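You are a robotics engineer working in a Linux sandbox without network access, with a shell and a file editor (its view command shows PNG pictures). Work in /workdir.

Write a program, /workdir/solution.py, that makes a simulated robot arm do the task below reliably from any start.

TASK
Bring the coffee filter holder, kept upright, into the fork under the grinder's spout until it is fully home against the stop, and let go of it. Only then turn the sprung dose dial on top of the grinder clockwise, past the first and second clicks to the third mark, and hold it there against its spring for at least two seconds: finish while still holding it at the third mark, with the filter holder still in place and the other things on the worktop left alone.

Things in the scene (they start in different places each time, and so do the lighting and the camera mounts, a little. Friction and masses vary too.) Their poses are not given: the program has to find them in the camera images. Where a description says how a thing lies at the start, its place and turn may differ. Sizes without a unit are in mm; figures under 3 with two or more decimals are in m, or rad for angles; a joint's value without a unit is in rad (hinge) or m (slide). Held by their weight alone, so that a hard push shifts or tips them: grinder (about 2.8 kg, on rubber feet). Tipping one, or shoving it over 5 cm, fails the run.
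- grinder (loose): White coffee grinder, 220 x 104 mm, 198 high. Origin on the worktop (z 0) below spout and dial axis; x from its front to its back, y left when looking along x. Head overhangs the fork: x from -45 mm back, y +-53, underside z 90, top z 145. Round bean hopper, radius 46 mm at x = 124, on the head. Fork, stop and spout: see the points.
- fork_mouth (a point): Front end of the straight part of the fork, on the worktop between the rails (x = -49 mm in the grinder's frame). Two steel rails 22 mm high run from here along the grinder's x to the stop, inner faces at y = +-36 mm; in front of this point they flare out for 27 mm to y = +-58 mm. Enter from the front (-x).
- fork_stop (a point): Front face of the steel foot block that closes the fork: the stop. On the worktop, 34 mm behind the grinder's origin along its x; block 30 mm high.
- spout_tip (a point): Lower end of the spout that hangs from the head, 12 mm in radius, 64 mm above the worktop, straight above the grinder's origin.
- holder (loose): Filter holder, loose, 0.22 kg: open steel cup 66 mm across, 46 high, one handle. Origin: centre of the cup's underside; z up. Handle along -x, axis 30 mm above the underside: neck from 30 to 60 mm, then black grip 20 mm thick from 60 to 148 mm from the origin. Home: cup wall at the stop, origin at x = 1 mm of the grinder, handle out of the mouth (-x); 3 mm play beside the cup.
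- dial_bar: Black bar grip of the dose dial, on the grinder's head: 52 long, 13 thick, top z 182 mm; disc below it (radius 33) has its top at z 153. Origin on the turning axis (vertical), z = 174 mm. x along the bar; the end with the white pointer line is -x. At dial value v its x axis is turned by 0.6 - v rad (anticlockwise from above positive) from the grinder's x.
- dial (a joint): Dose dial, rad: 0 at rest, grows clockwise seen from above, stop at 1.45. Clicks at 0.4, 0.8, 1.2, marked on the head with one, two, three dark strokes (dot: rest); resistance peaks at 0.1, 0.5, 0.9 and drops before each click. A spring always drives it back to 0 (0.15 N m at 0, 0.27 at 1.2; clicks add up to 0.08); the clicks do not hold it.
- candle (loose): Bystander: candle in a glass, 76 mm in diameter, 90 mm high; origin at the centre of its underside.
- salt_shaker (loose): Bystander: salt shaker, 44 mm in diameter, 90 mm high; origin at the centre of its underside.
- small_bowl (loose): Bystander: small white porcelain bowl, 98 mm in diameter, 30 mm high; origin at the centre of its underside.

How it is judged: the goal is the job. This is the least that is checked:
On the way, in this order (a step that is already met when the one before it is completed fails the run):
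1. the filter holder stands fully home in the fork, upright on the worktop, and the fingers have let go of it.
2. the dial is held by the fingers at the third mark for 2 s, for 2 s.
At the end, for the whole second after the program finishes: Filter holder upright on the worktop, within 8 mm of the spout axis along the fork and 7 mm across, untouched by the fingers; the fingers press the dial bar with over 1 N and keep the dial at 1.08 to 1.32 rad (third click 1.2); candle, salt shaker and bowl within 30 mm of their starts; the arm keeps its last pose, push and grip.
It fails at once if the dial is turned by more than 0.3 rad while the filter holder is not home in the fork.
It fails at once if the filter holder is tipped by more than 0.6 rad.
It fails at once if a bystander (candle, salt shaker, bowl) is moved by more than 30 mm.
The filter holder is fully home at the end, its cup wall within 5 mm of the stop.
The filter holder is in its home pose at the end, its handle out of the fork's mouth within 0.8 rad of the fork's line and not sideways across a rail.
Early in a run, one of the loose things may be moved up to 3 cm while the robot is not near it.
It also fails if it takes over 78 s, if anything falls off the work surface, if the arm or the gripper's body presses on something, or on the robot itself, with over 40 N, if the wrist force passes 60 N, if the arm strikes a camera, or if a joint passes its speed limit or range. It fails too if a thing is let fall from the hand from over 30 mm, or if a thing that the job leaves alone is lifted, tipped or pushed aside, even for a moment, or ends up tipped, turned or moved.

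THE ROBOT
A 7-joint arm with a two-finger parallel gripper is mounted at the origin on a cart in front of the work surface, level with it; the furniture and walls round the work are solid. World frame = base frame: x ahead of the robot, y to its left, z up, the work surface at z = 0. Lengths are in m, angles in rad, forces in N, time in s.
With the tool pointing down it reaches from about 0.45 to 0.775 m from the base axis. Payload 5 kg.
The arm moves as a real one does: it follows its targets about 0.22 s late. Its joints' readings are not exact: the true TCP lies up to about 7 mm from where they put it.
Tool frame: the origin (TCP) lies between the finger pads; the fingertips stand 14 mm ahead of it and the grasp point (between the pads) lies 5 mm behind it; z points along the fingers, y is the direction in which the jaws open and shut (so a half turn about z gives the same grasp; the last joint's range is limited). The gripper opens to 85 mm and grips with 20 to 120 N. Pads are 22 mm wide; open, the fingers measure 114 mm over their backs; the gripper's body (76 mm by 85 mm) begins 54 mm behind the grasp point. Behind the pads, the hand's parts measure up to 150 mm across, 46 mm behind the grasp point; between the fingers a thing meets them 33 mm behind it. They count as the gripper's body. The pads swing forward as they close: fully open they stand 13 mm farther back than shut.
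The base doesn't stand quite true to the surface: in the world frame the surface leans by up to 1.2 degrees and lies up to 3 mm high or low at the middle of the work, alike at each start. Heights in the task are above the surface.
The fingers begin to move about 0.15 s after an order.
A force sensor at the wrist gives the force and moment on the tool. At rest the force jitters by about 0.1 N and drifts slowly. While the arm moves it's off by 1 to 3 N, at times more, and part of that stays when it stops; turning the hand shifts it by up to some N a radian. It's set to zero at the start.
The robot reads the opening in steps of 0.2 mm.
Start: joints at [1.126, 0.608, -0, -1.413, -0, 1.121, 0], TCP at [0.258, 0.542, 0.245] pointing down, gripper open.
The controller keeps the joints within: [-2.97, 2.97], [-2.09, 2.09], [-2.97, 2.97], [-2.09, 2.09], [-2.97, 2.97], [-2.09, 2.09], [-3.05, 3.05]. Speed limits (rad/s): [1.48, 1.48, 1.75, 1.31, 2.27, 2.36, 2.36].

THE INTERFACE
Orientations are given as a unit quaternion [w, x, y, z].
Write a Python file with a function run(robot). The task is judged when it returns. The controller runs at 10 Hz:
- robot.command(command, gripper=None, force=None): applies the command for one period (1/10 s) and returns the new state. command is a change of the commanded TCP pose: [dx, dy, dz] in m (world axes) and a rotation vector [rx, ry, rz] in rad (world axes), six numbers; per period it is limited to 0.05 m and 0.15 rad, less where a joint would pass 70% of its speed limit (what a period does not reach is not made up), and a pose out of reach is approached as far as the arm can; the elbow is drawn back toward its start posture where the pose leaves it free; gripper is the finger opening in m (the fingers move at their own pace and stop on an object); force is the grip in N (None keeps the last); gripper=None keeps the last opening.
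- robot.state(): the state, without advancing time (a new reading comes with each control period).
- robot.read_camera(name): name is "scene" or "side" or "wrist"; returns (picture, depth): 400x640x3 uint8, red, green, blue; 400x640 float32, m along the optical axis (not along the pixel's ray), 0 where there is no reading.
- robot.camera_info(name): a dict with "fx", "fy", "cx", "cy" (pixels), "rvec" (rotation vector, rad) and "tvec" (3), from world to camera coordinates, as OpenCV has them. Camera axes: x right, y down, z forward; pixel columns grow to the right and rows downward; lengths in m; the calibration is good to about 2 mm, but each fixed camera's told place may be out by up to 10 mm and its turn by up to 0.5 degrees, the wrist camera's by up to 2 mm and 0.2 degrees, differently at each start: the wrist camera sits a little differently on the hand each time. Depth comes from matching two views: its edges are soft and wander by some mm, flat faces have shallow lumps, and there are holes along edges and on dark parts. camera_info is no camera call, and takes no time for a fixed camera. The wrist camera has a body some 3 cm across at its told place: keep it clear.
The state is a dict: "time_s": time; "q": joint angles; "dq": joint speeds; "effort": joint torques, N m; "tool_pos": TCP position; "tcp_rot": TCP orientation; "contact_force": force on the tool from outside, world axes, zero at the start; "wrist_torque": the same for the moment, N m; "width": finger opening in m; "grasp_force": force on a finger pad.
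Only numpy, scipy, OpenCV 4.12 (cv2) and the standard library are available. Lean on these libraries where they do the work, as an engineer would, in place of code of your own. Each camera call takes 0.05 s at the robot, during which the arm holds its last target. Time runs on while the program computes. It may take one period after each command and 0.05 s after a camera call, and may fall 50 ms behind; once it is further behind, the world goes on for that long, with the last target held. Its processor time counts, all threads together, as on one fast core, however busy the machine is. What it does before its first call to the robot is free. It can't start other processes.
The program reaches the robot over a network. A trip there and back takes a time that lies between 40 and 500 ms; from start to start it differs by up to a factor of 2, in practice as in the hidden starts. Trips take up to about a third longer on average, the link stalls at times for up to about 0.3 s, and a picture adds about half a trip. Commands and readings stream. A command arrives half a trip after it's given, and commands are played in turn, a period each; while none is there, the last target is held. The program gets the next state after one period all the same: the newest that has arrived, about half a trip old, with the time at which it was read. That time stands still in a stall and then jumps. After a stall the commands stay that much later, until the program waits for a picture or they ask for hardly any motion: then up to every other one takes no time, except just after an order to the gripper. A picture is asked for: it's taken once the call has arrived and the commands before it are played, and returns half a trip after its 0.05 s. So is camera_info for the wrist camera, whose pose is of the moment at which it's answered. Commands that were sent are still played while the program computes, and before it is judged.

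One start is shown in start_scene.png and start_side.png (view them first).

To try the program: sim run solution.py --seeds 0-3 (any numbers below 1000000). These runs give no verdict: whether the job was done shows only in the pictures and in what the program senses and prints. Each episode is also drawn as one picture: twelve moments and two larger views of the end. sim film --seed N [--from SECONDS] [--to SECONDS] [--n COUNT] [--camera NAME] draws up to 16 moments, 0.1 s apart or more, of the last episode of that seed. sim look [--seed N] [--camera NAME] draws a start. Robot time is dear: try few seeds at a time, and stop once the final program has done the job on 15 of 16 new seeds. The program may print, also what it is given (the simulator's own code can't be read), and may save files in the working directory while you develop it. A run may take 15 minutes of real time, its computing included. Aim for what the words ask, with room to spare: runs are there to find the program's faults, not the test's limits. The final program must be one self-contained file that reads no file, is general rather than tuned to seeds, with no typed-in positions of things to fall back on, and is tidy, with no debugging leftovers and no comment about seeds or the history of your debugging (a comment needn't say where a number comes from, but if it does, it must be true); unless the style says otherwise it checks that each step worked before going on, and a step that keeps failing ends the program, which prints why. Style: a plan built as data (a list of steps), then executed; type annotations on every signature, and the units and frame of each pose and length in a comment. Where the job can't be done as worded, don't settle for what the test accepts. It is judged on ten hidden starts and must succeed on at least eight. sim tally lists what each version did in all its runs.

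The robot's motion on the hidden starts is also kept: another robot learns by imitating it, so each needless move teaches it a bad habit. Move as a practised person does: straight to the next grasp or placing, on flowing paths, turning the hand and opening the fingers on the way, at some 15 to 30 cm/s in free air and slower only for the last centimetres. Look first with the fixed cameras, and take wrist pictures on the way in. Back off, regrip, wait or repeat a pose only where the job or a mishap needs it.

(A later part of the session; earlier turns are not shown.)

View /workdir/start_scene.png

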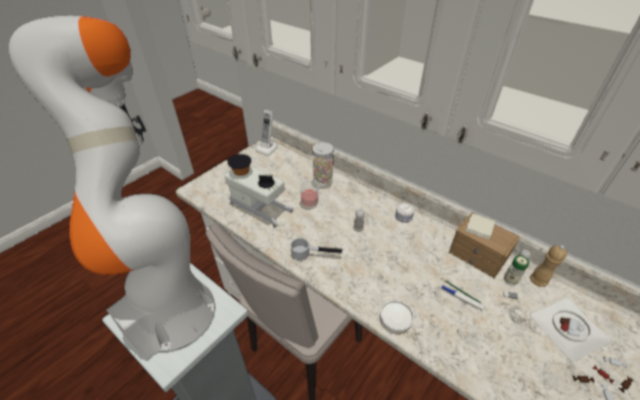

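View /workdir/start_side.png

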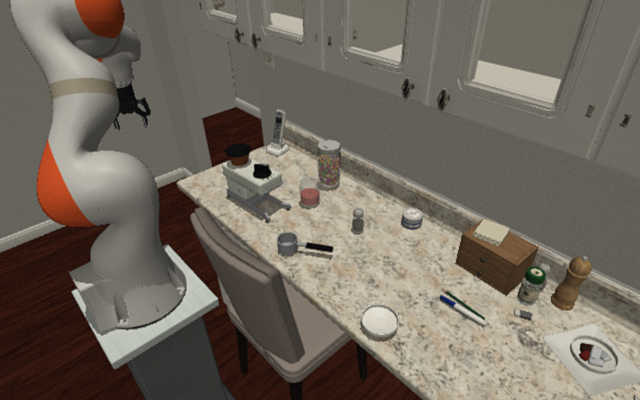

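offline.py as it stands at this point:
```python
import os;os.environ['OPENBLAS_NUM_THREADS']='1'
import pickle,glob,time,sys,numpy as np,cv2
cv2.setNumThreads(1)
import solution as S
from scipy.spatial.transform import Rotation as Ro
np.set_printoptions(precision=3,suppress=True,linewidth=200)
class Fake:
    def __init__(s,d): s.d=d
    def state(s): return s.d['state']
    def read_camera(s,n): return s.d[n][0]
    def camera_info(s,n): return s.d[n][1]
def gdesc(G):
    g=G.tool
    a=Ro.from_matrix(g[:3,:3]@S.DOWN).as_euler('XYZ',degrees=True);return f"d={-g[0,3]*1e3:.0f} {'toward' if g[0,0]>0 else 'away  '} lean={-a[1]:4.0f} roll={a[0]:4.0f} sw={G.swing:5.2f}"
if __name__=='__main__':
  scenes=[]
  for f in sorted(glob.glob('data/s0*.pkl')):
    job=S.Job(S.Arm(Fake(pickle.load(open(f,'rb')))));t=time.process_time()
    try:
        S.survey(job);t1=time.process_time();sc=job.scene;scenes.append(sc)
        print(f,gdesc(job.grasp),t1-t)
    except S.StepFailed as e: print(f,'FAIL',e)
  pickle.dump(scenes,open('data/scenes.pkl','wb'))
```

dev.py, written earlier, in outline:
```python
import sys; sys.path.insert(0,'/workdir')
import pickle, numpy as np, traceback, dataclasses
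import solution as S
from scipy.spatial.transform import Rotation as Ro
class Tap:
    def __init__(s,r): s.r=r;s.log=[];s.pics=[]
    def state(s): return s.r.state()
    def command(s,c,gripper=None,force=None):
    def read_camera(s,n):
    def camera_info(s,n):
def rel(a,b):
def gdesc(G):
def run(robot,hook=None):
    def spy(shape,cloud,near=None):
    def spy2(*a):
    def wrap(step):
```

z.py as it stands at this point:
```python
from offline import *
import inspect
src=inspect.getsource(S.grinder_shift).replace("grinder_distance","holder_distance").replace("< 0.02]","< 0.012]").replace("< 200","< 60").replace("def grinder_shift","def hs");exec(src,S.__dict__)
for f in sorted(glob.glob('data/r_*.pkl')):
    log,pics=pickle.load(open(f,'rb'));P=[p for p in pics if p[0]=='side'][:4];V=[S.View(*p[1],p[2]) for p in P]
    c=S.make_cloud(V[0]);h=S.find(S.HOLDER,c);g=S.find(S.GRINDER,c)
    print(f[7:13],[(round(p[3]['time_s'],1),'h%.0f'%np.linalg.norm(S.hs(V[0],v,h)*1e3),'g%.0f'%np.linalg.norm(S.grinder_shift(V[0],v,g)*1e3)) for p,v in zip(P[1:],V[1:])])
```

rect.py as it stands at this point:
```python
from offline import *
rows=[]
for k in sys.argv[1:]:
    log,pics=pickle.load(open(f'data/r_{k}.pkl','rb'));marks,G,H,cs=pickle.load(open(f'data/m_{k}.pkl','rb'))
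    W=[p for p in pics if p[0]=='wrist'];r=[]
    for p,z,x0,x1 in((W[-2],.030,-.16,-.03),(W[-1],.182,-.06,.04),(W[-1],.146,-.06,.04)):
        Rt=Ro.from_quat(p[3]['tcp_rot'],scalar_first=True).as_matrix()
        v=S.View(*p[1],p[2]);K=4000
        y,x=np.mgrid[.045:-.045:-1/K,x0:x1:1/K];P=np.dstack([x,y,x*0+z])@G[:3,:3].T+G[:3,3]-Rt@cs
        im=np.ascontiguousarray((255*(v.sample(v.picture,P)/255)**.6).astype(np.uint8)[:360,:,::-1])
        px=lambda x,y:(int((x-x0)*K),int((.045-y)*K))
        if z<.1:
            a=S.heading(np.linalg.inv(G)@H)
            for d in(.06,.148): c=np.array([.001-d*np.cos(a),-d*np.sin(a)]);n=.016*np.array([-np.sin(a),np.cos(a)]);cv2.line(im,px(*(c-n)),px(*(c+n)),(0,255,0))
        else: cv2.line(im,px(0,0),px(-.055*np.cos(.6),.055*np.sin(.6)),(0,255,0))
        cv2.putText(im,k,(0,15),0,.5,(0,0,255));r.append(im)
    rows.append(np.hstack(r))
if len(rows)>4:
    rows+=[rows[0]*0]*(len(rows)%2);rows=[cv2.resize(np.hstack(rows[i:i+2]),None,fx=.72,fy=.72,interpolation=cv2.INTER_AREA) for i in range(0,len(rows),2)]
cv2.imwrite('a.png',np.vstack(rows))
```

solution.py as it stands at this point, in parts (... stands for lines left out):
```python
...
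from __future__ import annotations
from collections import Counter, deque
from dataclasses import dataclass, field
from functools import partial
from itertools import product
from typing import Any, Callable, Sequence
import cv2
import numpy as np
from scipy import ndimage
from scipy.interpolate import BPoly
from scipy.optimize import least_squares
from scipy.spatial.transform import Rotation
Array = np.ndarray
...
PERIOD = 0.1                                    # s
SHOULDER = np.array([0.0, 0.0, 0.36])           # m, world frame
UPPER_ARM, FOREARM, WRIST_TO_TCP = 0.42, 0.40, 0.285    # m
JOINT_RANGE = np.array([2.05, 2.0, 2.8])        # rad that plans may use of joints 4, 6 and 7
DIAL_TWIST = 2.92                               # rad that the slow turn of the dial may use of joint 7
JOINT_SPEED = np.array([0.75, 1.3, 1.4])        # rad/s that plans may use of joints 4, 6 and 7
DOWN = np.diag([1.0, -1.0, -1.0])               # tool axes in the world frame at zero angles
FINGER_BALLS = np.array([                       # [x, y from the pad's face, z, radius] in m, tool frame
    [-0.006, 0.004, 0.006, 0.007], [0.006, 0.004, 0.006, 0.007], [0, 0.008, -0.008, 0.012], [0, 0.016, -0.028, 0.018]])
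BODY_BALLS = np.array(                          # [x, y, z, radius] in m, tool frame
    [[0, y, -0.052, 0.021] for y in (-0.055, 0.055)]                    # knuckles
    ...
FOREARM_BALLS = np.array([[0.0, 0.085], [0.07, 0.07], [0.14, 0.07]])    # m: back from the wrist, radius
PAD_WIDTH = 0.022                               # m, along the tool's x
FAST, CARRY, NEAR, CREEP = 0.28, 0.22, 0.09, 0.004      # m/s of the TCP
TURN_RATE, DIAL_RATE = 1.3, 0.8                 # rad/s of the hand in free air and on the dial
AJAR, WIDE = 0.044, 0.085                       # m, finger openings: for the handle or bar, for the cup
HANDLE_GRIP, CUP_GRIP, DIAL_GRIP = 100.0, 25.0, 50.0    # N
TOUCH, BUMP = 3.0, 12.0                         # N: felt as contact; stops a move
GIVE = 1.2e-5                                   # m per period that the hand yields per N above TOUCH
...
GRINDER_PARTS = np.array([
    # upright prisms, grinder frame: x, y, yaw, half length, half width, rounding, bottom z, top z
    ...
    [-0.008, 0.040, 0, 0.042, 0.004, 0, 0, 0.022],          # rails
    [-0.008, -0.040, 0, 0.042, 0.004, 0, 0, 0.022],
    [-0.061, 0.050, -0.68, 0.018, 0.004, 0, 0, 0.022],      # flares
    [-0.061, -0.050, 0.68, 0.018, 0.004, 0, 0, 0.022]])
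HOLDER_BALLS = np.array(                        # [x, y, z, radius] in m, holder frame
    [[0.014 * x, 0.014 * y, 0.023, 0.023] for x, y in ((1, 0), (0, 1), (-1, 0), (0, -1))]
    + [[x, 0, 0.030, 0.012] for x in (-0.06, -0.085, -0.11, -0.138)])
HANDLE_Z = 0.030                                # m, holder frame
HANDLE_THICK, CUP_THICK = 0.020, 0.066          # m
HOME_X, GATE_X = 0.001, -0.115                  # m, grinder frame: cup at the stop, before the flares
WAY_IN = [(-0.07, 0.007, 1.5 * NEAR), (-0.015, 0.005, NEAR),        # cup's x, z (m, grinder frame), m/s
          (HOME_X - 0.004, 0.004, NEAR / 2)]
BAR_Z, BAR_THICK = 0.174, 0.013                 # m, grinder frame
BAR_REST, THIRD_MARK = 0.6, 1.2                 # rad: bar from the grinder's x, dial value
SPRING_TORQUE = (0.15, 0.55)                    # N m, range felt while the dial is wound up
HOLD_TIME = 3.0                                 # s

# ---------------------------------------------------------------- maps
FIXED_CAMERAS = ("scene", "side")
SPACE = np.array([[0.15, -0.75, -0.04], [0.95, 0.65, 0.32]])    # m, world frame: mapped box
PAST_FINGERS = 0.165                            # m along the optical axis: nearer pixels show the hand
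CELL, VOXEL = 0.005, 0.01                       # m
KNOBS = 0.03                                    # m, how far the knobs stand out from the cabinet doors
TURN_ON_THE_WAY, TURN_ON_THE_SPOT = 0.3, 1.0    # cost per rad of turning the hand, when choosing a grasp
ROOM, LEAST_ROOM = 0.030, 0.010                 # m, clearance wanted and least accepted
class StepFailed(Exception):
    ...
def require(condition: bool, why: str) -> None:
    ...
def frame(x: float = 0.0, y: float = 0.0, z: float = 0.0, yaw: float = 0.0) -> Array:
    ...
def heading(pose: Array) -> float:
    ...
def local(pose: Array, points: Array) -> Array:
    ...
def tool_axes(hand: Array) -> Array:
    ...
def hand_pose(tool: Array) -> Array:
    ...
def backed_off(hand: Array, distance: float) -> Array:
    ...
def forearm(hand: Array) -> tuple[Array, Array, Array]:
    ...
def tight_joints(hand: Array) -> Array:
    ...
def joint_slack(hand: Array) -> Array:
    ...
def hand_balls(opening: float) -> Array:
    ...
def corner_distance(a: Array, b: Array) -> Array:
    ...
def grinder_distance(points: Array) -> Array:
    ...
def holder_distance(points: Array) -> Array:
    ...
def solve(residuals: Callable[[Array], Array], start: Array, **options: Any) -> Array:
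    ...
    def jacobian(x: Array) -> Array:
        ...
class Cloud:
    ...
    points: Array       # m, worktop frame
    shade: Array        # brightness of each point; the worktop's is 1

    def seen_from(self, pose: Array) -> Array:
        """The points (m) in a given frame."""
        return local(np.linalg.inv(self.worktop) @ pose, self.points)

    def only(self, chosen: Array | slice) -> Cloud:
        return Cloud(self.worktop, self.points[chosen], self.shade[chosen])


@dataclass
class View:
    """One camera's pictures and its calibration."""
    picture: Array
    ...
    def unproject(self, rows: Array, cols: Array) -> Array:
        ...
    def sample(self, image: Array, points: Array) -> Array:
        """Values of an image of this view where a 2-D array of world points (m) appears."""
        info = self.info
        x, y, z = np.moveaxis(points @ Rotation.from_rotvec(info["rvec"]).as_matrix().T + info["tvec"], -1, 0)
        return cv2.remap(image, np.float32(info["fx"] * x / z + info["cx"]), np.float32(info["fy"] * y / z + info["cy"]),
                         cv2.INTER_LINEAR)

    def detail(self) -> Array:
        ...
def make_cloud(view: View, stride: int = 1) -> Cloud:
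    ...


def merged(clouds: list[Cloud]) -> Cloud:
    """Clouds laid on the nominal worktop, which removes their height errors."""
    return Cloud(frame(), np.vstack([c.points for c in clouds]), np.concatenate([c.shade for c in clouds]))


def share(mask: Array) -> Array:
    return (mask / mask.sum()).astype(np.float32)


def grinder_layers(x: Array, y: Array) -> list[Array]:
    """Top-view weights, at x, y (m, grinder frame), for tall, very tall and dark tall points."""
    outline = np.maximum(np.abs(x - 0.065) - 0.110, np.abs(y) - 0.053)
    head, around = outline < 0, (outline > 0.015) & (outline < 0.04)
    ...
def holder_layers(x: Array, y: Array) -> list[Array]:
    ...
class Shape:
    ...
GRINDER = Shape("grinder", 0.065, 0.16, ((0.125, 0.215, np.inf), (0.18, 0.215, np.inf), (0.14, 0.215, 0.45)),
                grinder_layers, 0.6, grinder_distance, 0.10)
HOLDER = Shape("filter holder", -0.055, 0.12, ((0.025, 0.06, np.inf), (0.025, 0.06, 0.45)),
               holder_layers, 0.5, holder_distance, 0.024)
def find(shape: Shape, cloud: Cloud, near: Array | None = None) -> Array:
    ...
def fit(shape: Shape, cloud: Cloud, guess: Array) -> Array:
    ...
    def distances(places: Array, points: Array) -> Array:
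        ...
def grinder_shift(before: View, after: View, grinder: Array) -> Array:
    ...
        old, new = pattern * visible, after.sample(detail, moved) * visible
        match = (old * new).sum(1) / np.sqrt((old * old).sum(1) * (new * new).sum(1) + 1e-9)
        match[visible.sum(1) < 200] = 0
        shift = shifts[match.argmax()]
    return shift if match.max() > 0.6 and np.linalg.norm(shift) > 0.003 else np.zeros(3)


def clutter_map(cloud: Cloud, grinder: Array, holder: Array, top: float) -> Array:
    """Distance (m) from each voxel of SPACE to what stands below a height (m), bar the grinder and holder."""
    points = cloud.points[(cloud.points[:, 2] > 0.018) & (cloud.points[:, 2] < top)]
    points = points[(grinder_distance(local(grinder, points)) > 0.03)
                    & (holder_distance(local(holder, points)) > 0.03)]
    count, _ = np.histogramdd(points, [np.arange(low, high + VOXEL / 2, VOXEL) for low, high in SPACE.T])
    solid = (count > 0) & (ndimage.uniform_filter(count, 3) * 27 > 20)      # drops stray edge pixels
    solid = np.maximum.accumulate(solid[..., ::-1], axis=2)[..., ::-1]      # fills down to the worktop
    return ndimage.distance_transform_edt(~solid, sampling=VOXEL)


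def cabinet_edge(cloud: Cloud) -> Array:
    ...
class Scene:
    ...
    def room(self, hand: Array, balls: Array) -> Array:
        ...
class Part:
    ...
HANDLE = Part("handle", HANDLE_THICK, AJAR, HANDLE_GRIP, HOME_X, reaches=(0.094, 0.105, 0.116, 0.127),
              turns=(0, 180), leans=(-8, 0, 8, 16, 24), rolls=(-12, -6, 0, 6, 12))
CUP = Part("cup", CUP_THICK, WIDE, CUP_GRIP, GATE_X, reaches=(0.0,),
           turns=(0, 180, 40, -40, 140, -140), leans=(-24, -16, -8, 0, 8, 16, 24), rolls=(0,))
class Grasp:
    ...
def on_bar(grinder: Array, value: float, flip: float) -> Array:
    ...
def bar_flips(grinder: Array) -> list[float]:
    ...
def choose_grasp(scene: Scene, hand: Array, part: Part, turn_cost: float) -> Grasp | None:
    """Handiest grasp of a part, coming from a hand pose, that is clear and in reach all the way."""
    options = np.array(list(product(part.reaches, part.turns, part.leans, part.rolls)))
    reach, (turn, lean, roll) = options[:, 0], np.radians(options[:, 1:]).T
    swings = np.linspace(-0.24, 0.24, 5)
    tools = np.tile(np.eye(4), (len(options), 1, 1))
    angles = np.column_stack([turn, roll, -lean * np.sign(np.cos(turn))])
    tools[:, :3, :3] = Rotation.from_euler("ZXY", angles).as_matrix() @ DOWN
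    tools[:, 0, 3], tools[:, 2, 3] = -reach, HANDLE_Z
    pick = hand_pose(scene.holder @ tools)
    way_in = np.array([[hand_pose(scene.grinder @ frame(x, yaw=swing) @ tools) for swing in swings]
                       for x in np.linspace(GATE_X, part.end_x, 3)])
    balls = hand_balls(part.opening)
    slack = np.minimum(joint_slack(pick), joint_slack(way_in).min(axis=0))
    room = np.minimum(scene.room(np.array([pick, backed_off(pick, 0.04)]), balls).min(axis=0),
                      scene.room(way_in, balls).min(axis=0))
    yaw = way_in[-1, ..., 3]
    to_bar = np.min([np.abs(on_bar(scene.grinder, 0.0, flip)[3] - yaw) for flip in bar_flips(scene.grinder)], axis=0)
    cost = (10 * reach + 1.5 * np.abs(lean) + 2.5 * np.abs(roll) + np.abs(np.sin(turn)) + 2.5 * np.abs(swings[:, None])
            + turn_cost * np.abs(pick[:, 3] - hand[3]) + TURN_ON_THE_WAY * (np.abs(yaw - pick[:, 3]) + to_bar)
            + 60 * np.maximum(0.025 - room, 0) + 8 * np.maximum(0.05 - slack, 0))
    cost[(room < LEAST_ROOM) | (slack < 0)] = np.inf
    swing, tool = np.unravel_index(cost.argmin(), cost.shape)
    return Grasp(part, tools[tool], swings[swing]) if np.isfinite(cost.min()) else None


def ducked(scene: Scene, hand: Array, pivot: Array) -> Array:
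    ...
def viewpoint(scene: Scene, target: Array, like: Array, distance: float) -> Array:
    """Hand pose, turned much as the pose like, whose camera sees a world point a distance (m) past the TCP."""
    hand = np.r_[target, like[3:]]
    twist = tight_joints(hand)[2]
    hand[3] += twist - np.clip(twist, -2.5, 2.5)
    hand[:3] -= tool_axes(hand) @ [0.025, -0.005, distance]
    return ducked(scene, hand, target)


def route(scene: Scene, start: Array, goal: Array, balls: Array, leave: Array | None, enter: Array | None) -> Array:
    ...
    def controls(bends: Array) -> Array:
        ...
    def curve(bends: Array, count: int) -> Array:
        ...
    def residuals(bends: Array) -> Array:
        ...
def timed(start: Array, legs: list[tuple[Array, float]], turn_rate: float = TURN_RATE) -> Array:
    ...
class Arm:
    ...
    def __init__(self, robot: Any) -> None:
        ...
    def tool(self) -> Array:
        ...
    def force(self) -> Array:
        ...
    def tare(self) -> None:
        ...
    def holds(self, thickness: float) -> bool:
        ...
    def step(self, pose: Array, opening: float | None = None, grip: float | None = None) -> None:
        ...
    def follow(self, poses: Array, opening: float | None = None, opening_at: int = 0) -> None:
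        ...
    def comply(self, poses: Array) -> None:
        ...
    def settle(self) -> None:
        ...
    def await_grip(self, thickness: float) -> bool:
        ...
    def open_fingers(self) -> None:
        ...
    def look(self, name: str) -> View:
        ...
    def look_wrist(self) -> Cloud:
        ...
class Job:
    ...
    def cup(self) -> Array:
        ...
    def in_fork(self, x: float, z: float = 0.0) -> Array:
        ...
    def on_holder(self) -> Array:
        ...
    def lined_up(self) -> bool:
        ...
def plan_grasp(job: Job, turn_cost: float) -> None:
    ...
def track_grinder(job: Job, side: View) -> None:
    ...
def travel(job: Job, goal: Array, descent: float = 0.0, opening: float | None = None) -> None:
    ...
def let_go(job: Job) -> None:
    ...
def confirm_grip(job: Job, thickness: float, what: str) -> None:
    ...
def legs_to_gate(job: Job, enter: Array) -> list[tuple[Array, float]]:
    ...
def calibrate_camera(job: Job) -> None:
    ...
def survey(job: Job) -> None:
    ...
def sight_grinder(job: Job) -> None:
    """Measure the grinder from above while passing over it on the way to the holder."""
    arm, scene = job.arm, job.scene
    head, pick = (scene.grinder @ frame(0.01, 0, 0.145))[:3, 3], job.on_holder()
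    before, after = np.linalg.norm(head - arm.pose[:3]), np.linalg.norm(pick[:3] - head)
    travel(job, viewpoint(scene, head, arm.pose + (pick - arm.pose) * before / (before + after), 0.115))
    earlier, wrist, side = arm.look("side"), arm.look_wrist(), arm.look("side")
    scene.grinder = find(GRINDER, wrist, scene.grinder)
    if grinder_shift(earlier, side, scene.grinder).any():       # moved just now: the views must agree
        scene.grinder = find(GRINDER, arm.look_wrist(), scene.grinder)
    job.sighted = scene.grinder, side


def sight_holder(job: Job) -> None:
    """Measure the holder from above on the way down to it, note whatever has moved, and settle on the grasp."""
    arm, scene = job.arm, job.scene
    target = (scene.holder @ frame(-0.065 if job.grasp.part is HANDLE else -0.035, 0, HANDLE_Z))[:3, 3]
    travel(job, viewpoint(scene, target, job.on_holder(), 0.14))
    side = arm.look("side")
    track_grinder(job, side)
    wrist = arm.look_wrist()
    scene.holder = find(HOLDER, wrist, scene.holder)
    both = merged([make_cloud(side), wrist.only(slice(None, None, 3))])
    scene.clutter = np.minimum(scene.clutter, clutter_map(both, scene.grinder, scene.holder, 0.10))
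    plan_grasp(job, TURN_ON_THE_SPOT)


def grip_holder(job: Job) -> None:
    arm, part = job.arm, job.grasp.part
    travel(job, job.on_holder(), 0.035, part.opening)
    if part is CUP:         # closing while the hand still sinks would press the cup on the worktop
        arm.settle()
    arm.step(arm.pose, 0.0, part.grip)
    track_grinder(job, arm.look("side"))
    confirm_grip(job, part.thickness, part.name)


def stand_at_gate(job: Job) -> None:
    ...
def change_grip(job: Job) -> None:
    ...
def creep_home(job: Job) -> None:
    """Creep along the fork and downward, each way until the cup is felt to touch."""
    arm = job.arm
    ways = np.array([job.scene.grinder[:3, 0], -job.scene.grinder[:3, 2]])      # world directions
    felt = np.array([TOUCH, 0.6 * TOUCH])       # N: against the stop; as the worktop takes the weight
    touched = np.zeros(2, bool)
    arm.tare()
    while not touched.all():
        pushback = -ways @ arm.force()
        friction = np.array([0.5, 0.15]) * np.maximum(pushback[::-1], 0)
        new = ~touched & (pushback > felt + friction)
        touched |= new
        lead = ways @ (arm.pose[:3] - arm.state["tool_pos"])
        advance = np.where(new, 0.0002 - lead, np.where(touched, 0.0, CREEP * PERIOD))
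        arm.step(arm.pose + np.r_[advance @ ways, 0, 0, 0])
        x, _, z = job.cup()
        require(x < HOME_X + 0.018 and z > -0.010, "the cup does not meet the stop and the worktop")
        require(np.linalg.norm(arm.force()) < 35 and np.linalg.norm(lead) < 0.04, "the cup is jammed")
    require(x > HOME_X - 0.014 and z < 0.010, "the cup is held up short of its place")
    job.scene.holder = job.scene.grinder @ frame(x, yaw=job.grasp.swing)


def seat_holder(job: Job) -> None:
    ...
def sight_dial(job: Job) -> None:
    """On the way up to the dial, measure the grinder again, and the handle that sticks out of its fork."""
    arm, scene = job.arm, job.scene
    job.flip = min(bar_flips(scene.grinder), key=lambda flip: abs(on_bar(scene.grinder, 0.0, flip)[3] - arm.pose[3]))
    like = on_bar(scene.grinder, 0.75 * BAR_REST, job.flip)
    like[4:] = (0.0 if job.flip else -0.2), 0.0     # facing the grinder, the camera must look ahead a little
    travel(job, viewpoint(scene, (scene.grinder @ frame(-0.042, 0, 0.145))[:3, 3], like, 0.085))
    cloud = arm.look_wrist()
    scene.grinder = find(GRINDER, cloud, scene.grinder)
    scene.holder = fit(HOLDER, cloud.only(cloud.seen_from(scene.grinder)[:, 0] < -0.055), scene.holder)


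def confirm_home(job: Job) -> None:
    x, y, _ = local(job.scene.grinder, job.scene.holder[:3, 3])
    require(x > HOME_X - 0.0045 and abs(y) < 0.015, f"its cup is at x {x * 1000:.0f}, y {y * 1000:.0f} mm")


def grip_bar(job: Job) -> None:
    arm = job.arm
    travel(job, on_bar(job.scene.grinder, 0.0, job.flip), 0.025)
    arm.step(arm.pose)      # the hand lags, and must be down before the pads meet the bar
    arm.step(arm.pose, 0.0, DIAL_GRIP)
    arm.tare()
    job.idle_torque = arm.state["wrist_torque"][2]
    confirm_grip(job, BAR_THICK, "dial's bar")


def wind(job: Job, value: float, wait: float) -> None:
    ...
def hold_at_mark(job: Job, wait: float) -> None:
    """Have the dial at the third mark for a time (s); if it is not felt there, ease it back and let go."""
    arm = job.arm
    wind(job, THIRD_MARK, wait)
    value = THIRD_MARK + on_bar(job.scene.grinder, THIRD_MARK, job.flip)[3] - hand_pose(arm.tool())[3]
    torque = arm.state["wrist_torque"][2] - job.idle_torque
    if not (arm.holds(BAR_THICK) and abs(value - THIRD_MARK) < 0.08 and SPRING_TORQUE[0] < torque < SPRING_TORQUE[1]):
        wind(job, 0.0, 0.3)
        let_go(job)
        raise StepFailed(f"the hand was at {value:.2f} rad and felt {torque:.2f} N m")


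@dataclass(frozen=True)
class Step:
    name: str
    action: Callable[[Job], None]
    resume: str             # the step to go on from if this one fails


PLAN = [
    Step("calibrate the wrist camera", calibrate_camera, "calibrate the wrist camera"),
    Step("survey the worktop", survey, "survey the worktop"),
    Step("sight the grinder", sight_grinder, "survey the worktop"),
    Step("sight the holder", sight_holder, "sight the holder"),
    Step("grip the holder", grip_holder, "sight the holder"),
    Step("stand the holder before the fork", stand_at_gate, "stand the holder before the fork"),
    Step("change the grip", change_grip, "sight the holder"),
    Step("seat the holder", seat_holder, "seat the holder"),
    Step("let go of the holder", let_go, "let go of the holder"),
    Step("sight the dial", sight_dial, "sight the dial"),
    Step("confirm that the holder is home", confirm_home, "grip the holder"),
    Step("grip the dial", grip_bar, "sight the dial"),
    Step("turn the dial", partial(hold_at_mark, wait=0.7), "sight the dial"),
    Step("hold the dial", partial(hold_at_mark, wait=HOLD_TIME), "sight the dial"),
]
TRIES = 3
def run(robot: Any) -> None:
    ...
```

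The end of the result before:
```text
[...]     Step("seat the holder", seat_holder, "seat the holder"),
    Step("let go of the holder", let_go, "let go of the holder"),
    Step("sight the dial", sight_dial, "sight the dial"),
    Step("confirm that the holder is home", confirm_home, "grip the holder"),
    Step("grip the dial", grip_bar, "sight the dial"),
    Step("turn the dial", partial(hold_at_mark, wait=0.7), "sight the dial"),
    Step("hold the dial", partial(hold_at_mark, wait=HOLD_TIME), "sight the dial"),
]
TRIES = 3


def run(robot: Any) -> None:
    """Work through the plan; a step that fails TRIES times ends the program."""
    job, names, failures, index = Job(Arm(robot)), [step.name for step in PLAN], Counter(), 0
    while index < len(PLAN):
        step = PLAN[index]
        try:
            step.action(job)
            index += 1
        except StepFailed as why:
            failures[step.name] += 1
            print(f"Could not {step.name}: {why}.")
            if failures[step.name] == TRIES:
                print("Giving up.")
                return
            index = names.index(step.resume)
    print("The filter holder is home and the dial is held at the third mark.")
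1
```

```bash
cd /workdir; python3 - <<'E'
s=open('solution.py').read()
def rep(a,b):
    global s
    assert s.count(a)>=1,a
    s=s.replace(a,b)
def between(a,b,new):
    global s
    i=s.index(a);j=s.index(b,i) if b else len(s);s=s[:i]+new+s[j:]
between("    scene.holder = fit(HOLDER, cloud.only","def grip_bar",'''    home = scene.grinder @ frame(HOME_X, yaw=job.grasp.swing)
    scene.holder = home @ frame(-sticking_out(cloud, home))


def confirm_home(job: Job) -> None:
    gap = HOME_X - local(job.scene.grinder, job.scene.holder[:3, 3])[0]       # m
    require(gap < 0.005, f"its cup is {gap * 1000:.0f} mm from the stop")


''')
rep("def clutter_map",'''def sticking_out(cloud: Cloud, holder: Array) -> float:
    """How much farther (m) the handle is seen to reach than it would with the holder at the given frame."""
    x, y, z = cloud.seen_from(holder).T
    counts, edges = np.histogram(x[(np.abs(y) < 0.012) & (np.abs(z - 0.037) < 0.007)], np.arange(-0.19, -0.06, 0.002))
    handle = edges[:-1][counts >= 4]
    require(len(handle) >= 8, "the handle is not to be seen in the fork's mouth")
    return max(-HANDLE_END - handle[0], 0.0)


def clutter_map''')
rep("HANDLE_Z = 0.030                                # m, holder frame","HANDLE_Z, HANDLE_END = 0.030, 0.148             # m, holder frame: height of its axis, its length from the origin")
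rep("    job.scene.holder = job.scene.grinder @ frame(x, yaw=job.grasp.swing)\n","")
rep("""        return cv2.remap(image, np.float32(info["fx"] * x / z + info["cx"]), np.float32(info["fy"] * y / z + info["cy"]),
                         cv2.INTER_LINEAR)""","""        cols, rows = info["fx"] * x / z + info["cx"], info["fy"] * y / z + info["cy"]
        return cv2.remap(image, cols.astype(np.float32), rows.astype(np.float32), cv2.INTER_LINEAR)""")
rep("""    def only(self, chosen: Array | slice) -> Cloud:
""","""    def only(self, chosen: Array | slice) -> Cloud:
        \"\"\"The chosen points alone.\"\"\"
""")
rep("def share(mask: Array) -> Array:\n","def share(mask: Array) -> Array:\n    \"\"\"Equal weights over a mask that sum to one.\"\"\"\n")
rep("def grip_holder(job: Job) -> None:\n","def grip_holder(job: Job) -> None:\n    \"\"\"Come down on the chosen part of the holder and grip it.\"\"\"\n")
rep("def grip_bar(job: Job) -> None:\n","def grip_bar(job: Job) -> None:\n    \"\"\"Come down on the dial's bar, which is at rest, and grip it.\"\"\"\n")
rep("def confirm_home(job: Job) -> None:\n","def confirm_home(job: Job) -> None:\n    \"\"\"Make sure, before the dial is touched, that the holder was seen to be home.\"\"\"\n")
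rep("class Step:\n","class Step:\n    \"\"\"One entry of the plan; its action raises StepFailed if it did not work.\"\"\"\n")
rep("""    head, pick = (scene.grinder @ frame(0.01, 0, 0.145))[:3, 3], job.on_holder()
""","""    head, pick = (scene.grinder @ frame(0.01, 0, HEAD_Z))[:3, 3], job.on_holder()       # m, world frame; hand pose
""")
rep("""    travel(job, viewpoint(scene, (scene.grinder @ frame(-0.042, 0, 0.145))[:3, 3], like, 0.085))
""","""    front = (scene.grinder @ frame(-0.042, 0, HEAD_Z))[:3, 3]       # m, world frame
    travel(job, viewpoint(scene, front, like, 0.085))
""")
rep("-0.035, 0, HANDLE_Z))[:3, 3]\n","-0.035, 0, HANDLE_Z))[:3, 3]   # m, world\n")
rep("BAR_Z, BAR_THICK = 0.174, 0.013                 # m, grinder frame","HEAD_Z, BAR_Z, BAR_THICK = 0.145, 0.174, 0.013  # m, grinder frame")
rep("""    swings = np.linspace(-0.24, 0.24, 5)
""","""    swings = np.linspace(-0.24, 0.24, 5)        # rad
""")
rep("""    hand[:3] -= tool_axes(hand) @ [0.025, -0.005, distance]
""","""    hand[:3] -= tool_axes(hand) @ [0.025, -0.005, distance]     # m, tool frame: in clear view beside the fingers
""")
open('solution.py','w').write(s)
E
awk 'length>120' solution.py; cat > z.py <<'E'
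from offline import *
for f in sorted(glob.glob('data/r_*.pkl')):
    k=f[7:-4];log,pics=pickle.load(open(f,'rb'));marks,G,H,cs=pickle.load(open(f'data/m_{k}.pkl','rb'))
    p=[p for p in pics if p[0]=='wrist'][-2];Rt=Ro.from_quat(p[3]['tcp_rot'],scalar_first=True).as_matrix()
    info=dict(p[2]);info['tvec']=info['tvec']-Ro.from_rotvec(info['rvec']).apply(Rt@cs)
    c=S.make_cloud(S.View(*p[1],info),2);a=round(S.heading(np.linalg.inv(G)@H)/.12)*.12
    print(k,[round(S.sticking_out(c,G@S.frame(x,yaw=a))*1e3) for x in(.001,.004,.008,.012)])
E
python3 z.py
cat > fault.py <<'E'
import sys; sys.path.insert(0,'/workdir')
import dev, solution as S, numpy as np
from collections import Counter
def run(robot):
    n=Counter();keep={}
    def hook(name,job):
        n[name]+=1;sc=job.scene if hasattr(job,'scene') else None
        if name=='grip the holder' and n[name]==1: sc.holder=S.frame(z=.035)@sc.holder
        if name=='seat the holder' and n[name]==1: keep['g']=sc.grinder;sc.grinder=sc.grinder@S.frame(.022)
        if name=='seat the holder' and n[name]==2: sc.grinder=keep['g']
        if name=='let go of the holder' and n[name]==1:
            job.arm.follow(S.timed(job.arm.pose,[(job.in_fork(-.011,.001),.05)]));job.arm.settle()
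        if name=='grip the dial' and n[name]==1: sc.grinder=S.frame(z=.027)@sc.grinder
    dev.run(robot,hook)
E
sim run fault.py --seeds 29
```

```text
333437 [0, 2, 6, 10]
338602 [0, 2, 6, 10]
340576 [0, 0, 4, 8]
345328 [0, 2, 6, 10]
345901 [0, 4, 8, 12]
347530 [0, 0, 0, 2]
355282 [0, 0, 0, 0]
361750 [0, 2, 6, 10]
363892 [0, 0, 4, 8]
367373 [0, 0, 4, 8]
368602 [2, 4, 8, 12]
seed 29: ran (49.67 s, 1.4 s of it while the program computed)
  peaks (forces smoothed over 0.04 s; joint_speed as a share of its limit): {'wrist_N': 13.35, 'joint_speed': 0.42}
  printed:
      0.2 calibrate_camera Fmax  0.0 [2.1 2.5 0. ]
      0.8 survey         Fmax  0.0 g:[504.4  61.7   0. ] 1.402 | f:[ 467.8 -148.     0. ] 2.110
      4.1 sight_grinder  Fmax  5.1 g:[4.1 3.9 3.4] 0.065 | shift [0. 0. 0.]
      6.2 sight_holder   Fmax  7.5 shift [0. 0. 0.] | f:[-24.1 -18.    5.1] -0.037 | d=116 away lean=-0 roll=-0 sw=0.00 handle
      9.8 grip_holder    Fmax  7.0 shift [0. 0. 0.]
    Could not grip the holder: the fingers closed to 0 mm, not on the handle.
     11.8 sight_holder   Fmax  7.6 shift [0. 0. 0.] | f:[ -0.3   1.1 -34.9] 0.003 | d=116 away lean=-0 roll=-0 sw=0.00 handle
     13.6 grip_holder    Fmax  7.0 shift [0. 0. 0.]
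     18.2 seat_holder    Fmax 18.4 shift [ 1. 16.  0.] | cup [-97.6  -0.7   5.9] w 17.0
    Could not seat the holder: the hand bumped into something.
     24.9 seat_holder    Fmax 16.0 cup [16.3 -0.   1.5] w 17.0
     26.5 let_go         Fmax 20.1 
     28.6 sight_dial     Fmax  7.9 g:[15.4 -0.8  0.2] 0.000 | holder in grinder [-25.   0.   0.] -0.000
    Could not confirm that the holder is home: its cup is 26 mm from the stop.
     30.6 grip_holder    Fmax  8.5 shift [ 2. 16.  0.]
     32.9 seat_holder    Fmax 14.4 cup [1.3 0.  1.7] w 17.0
     33.3 let_go         Fmax 17.5 
     35.4 sight_dial     Fmax  8.2 g:[-0.7 -0.8  0.2] -0.006 | holder in grinder [1. 0. 0.] 0.000
     38.6 grip_bar       Fmax  7.7 
    Could not grip the dial: the fingers closed to 0 mm, not on the dial's bar.
     40.0 sight_dial     Fmax  7.3 g:[  0.1  -0.1 -26.9] -0.004 | holder in grinder [ 1. -0.  0.] 0.000
     41.8 grip_bar       Fmax 11.9 
     44.4 turn_dial      Fmax 12.9 F [-1.8  2.4 -1.3] Mz 0.31 w 11.9 yawerr 0.001 q7 2.36
     47.8 hold_dial      Fmax  6.1 F [-1.4  0.9 -1.8] Mz 0.32 w 11.9 yawerr 0.000 q7 2.42
    The filter holder is home and the dial is held at the third mark.
    max|q| [1.13, 0.92, 0.42, 1.91, 0.28, 1.12, 2.42]
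    key 374323
seed 29 drawn, picture: /workdir/pics/film_59_29.png
1 run
```

```bash
cd /workdir; mkdir -p data/old; mv data/r_*.pkl data/m_*.pkl data/old/; sim run dev.py --seeds 100-105 | grep -v -e drawn -e calibrate_ -e printed
```

```text
seed 100: ran (25.68 s, 0.74 s of it while the program computed)
  peaks (forces smoothed over 0.04 s; joint_speed as a share of its limit): {'wrist_N': 17.8, 'joint_speed': 0.4}
      1.0 survey         Fmax  0.0 g:[434.7 253.8   0. ] 1.364 | f:[ 515.9 -327.3    0. ] -0.760
      3.9 sight_grinder  Fmax  2.5 g:[ 4.4 14.5  1.9] 0.011 | shift [0. 0. 0.]
      7.1 sight_holder   Fmax  4.2 shift [0. 0. 0.] | f:[ 3.  -1.5  5.6] 0.003 | d=127 toward lean=8 roll=12 sw=0.00 handle
      8.7 grip_holder    Fmax  4.4 shift [0. 0. 0.]
     13.6 seat_holder    Fmax 14.5 cup [0.2 0.2 0. ] w 17.0
     14.0 let_go         Fmax 18.9 
     16.0 sight_dial     Fmax  2.4 g:[-0.4 -0.8 -0.4] -0.006 | holder in grinder [1. 0. 0.] 0.000
     17.7 grip_bar       Fmax  7.1 
     20.3 turn_dial      Fmax  9.8 F [ 5.6 -2.3  0.1] Mz 0.28 w 12.1 yawerr 0.001 q7 -0.26
     23.7 hold_dial      Fmax  6.4 F [ 2.9 -0.9  0.2] Mz 0.25 w 12.1 yawerr 0.000 q7 -0.22
    The filter holder is home and the dial is held at the third mark.
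    max|q| [1.13, 0.76, 0.36, 2.04, 0.76, 1.12, 1.42]
    key 331978
seed 101: ran (24.58 s, 0.8 s of it while the program computed)
  peaks (forces smoothed over 0.04 s; joint_speed as a share of its limit): {'wrist_N': 13.04, 'joint_speed': 0.45}
      0.9 survey         Fmax  0.0 g:[472.5  97.2   0. ] 1.562 | f:[ 407.5 -114.3    0. ] 3.121
      4.3 sight_grinder  Fmax  3.8 g:[ 5.6 -5.   4. ] 0.032 | shift [0. 0. 0.]
      6.4 sight_holder   Fmax  4.7 shift [0. 0. 0.] | f:[19.8 18.7  5.4] 0.032 | d=116 away lean=-0 roll=-0 sw=0.00 handle
      8.1 grip_holder    Fmax  3.0 shift [0. 0. 0.]
     12.2 seat_holder    Fmax 17.4 cup [-0.9 -0.1  1.2] w 17.0
     12.7 let_go         Fmax 17.0 
     15.0 sight_dial     Fmax  6.6 g:[ 0.5 -0.9  0.2] 0.005 | holder in grinder [1. 0. 0.] 0.000
     16.7 grip_bar       Fmax 13.9 
     19.3 turn_dial      Fmax  9.4 F [ 3.5 -1.9 -1. ] Mz 0.36 w 11.9 yawerr 0.001 q7 2.26
     22.7 hold_dial      Fmax  8.1 F [ 2.3 -2.2 -0.1] Mz 0.35 w 11.9 yawerr 0.000 q7 2.32
    The filter holder is home and the dial is held at the third mark.
    max|q| [1.13, 0.8, 0.38, 1.96, 0.46, 1.12, 2.32]
    key 347635
seed 102: ran (25.65 s, 0.73 s of it while the program computed)
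  peaks (forces smoothed over 0.04 s; joint_speed as a share of its limit): {'wrist_N': 11.98, 'joint_speed': 0.46}
      0.7 survey         Fmax  0.0 g:[483.2 251.2   0. ] 1.429 | f:[ 391.6 -214.     0. ] 1.196
      3.4 sight_grinder  Fmax  3.2 g:[ 4.8 -6.2  3.9] 0.036 | shift [0. 0. 0.]
      6.9 sight_holder   Fmax  2.6 shift [0. 0. 0.] | f:[-12.   15.5   5.3] -0.010 | d=127 toward lean=24 roll=6 sw=0.00 handle
      8.4 grip_holder    Fmax  2.4 shift [0. 0. 0.]
     13.5 seat_holder    Fmax 11.9 cup [-1.9  0.  -0.4] w 17.1
     14.0 let_go         Fmax  1.2 
     16.2 sight_dial     Fmax  2.8 g:[ 0.8  1.  -0.6] 0.008 | holder in grinder [1. 0. 0.] 0.000
     17.9 grip_bar       Fmax  5.2 
     20.5 turn_dial      Fmax  7.3 F [ 5.1 -0.8  0.3] Mz 0.29 w 11.9 yawerr 0.000 q7 -0.45
     23.9 hold_dial      Fmax  5.3 F [ 2.9 -0.8  0.2] Mz 0.28 w 11.9 yawerr -0.000 q7 -0.40
    The filter holder is home and the dial is held at the third mark.
    max|q| [1.13, 0.87, 0.29, 2.03, 0.48, 1.12, 2.48]
    key 364995
seed 103: ran (27.28 s, 0.75 s of it while the program computed)
  peaks (forces smoothed over 0.04 s; joint_speed as a share of its limit): {'wrist_N': 11.9, 'joint_speed': 0.51}
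      0.8 survey         Fmax  0.0 g:[463.2 126.3   0. ] 1.717 | f:[ 451.  -351.3    0. ] -0.844
      4.1 sight_grinder  Fmax  3.8 g:[ 10.8 -31.6   3. ] -0.027 | shift [16. 22.  0.] | g:[ 0.6  0.4 -0.1] 0.001
      7.0 sight_holder   Fmax  2.7 shift [0. 0. 0.] | f:[20.   2.5  6.5] 0.024 | d=116 away lean=-0 roll=-6 sw=0.00 handle
      8.6 grip_holder    Fmax  2.8 shift [0. 0. 0.]
     15.0 seat_holder    Fmax 12.2 cup [ 1.2 -0.2  0.5] w 17.0
     15.4 let_go         Fmax 11.8 
     17.5 sight_dial     Fmax  4.8 g:[1.6 1.5 0.4] 0.011 | holder in grinder [ 1. -0.  0.] 0.000
     19.3 grip_bar       Fmax 10.1 
     22.0 turn_dial      Fmax 11.2 F [ 2.  -0.6  2. ] Mz 0.32 w 11.9 yawerr 0.002 q7 2.21
     25.3 hold_dial      Fmax  3.3 F [ 2.3 -2.   1. ] Mz 0.32 w 11.9 yawerr 0.000 q7 2.29
    The filter holder is home and the dial is held at the third mark.
    max|q| [1.13, 0.8, 0.45, 1.93, 0.69, 1.12, 2.8]
    key 336431
seed 104: ran (24.96 s, 0.77 s of it while the program computed)
  peaks (forces smoothed over 0.04 s; joint_speed as a share of its limit): {'wrist_N': 12.43, 'joint_speed': 0.42}
      0.8 survey         Fmax  0.0 g:[441.1 133.    0. ] 1.375 | f:[ 475.  -264.8    0. ] 0.803
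      4.2 sight_grinder  Fmax  2.8 g:[-22.3  -2.9   5. ] 0.035 | shift [ -7. -20.   0.] | g:[ 0.5 -0.   0. ] 0.003
      7.2 sight_holder   Fmax  2.8 shift [0. 0. 0.] | f:[-3.  -7.2  6.9] 0.013 | d=116 toward lean=16 roll=6 sw=0.00 handle
      8.7 grip_holder    Fmax  1.8 shift [0. 0. 0.]
     13.0 seat_holder    Fmax 11.6 cup [-2.1 -0.1 -0.3] w 17.0
     13.4 let_go         Fmax  6.6 
     15.3 sight_dial     Fmax  3.8 g:[-0.7  0.4 -0.4] -0.012 | holder in grinder [1. 0. 0.] 0.000
     17.1 grip_bar       Fmax  6.2 
     19.7 turn_dial      Fmax  8.5 F [ 5.  -2.   1.3] Mz 0.28 w 11.9 yawerr 0.001 q7 -0.59
     23.1 hold_dial      Fmax  4.0 F [ 3.1 -0.8  0.5] Mz 0.27 w 11.9 yawerr 0.000 q7 -0.57
    The filter holder is home and the dial is held at the third mark.
    max|q| [1.13, 0.87, 0.31, 2.01, 0.49, 1.12, 2.06]
    key 363711
seed 105: ran (25.37 s, 0.71 s of it while the program computed)
  peaks (forces smoothed over 0.04 s; joint_speed as a share of its limit): {'wrist_N': 16.0, 'joint_speed': 0.54}
      0.8 survey         Fmax  0.0 g:[509.8 115.6   0. ] 1.560 | f:[ 475.3 -237.3    0. ] 0.356
      4.1 sight_grinder  Fmax  4.0 g:[-14.6   1.3   3.3] 0.000 | shift [0. 0. 0.]
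      6.8 sight_holder   Fmax  3.8 shift [0. 0. 0.] | f:[-1.8  1.3  4.9] 0.008 | d=94 toward lean=24 roll=6 sw=0.00 handle
      8.3 grip_holder    Fmax  4.6 shift [0. 0. 0.]
     12.8 seat_holder    Fmax 17.9 cup [-0.7 -0.2 -0.7] w 17.1
     13.4 let_go         Fmax  9.5 
     15.7 sight_dial     Fmax  4.3 g:[-0.5  0.6 -0.7] -0.013 | holder in grinder [1. 0. 0.] 0.000
     17.4 grip_bar       Fmax  4.8 
     20.0 turn_dial      Fmax  6.9 F [5.6 0.4 1. ] Mz 0.16 w 12.1 yawerr 0.001 q7 -0.80
     23.4 hold_dial      Fmax  3.7 F [ 3.  -0.5  0.4] Mz 0.16 w 12.1 yawerr 0.000 q7 -0.76
    The filter holder is home and the dial is held at the third mark.
    max|q| [1.13, 0.9, 0.22, 2.03, 0.89, 1.12, 2.12]
    key 357790
6 run
```

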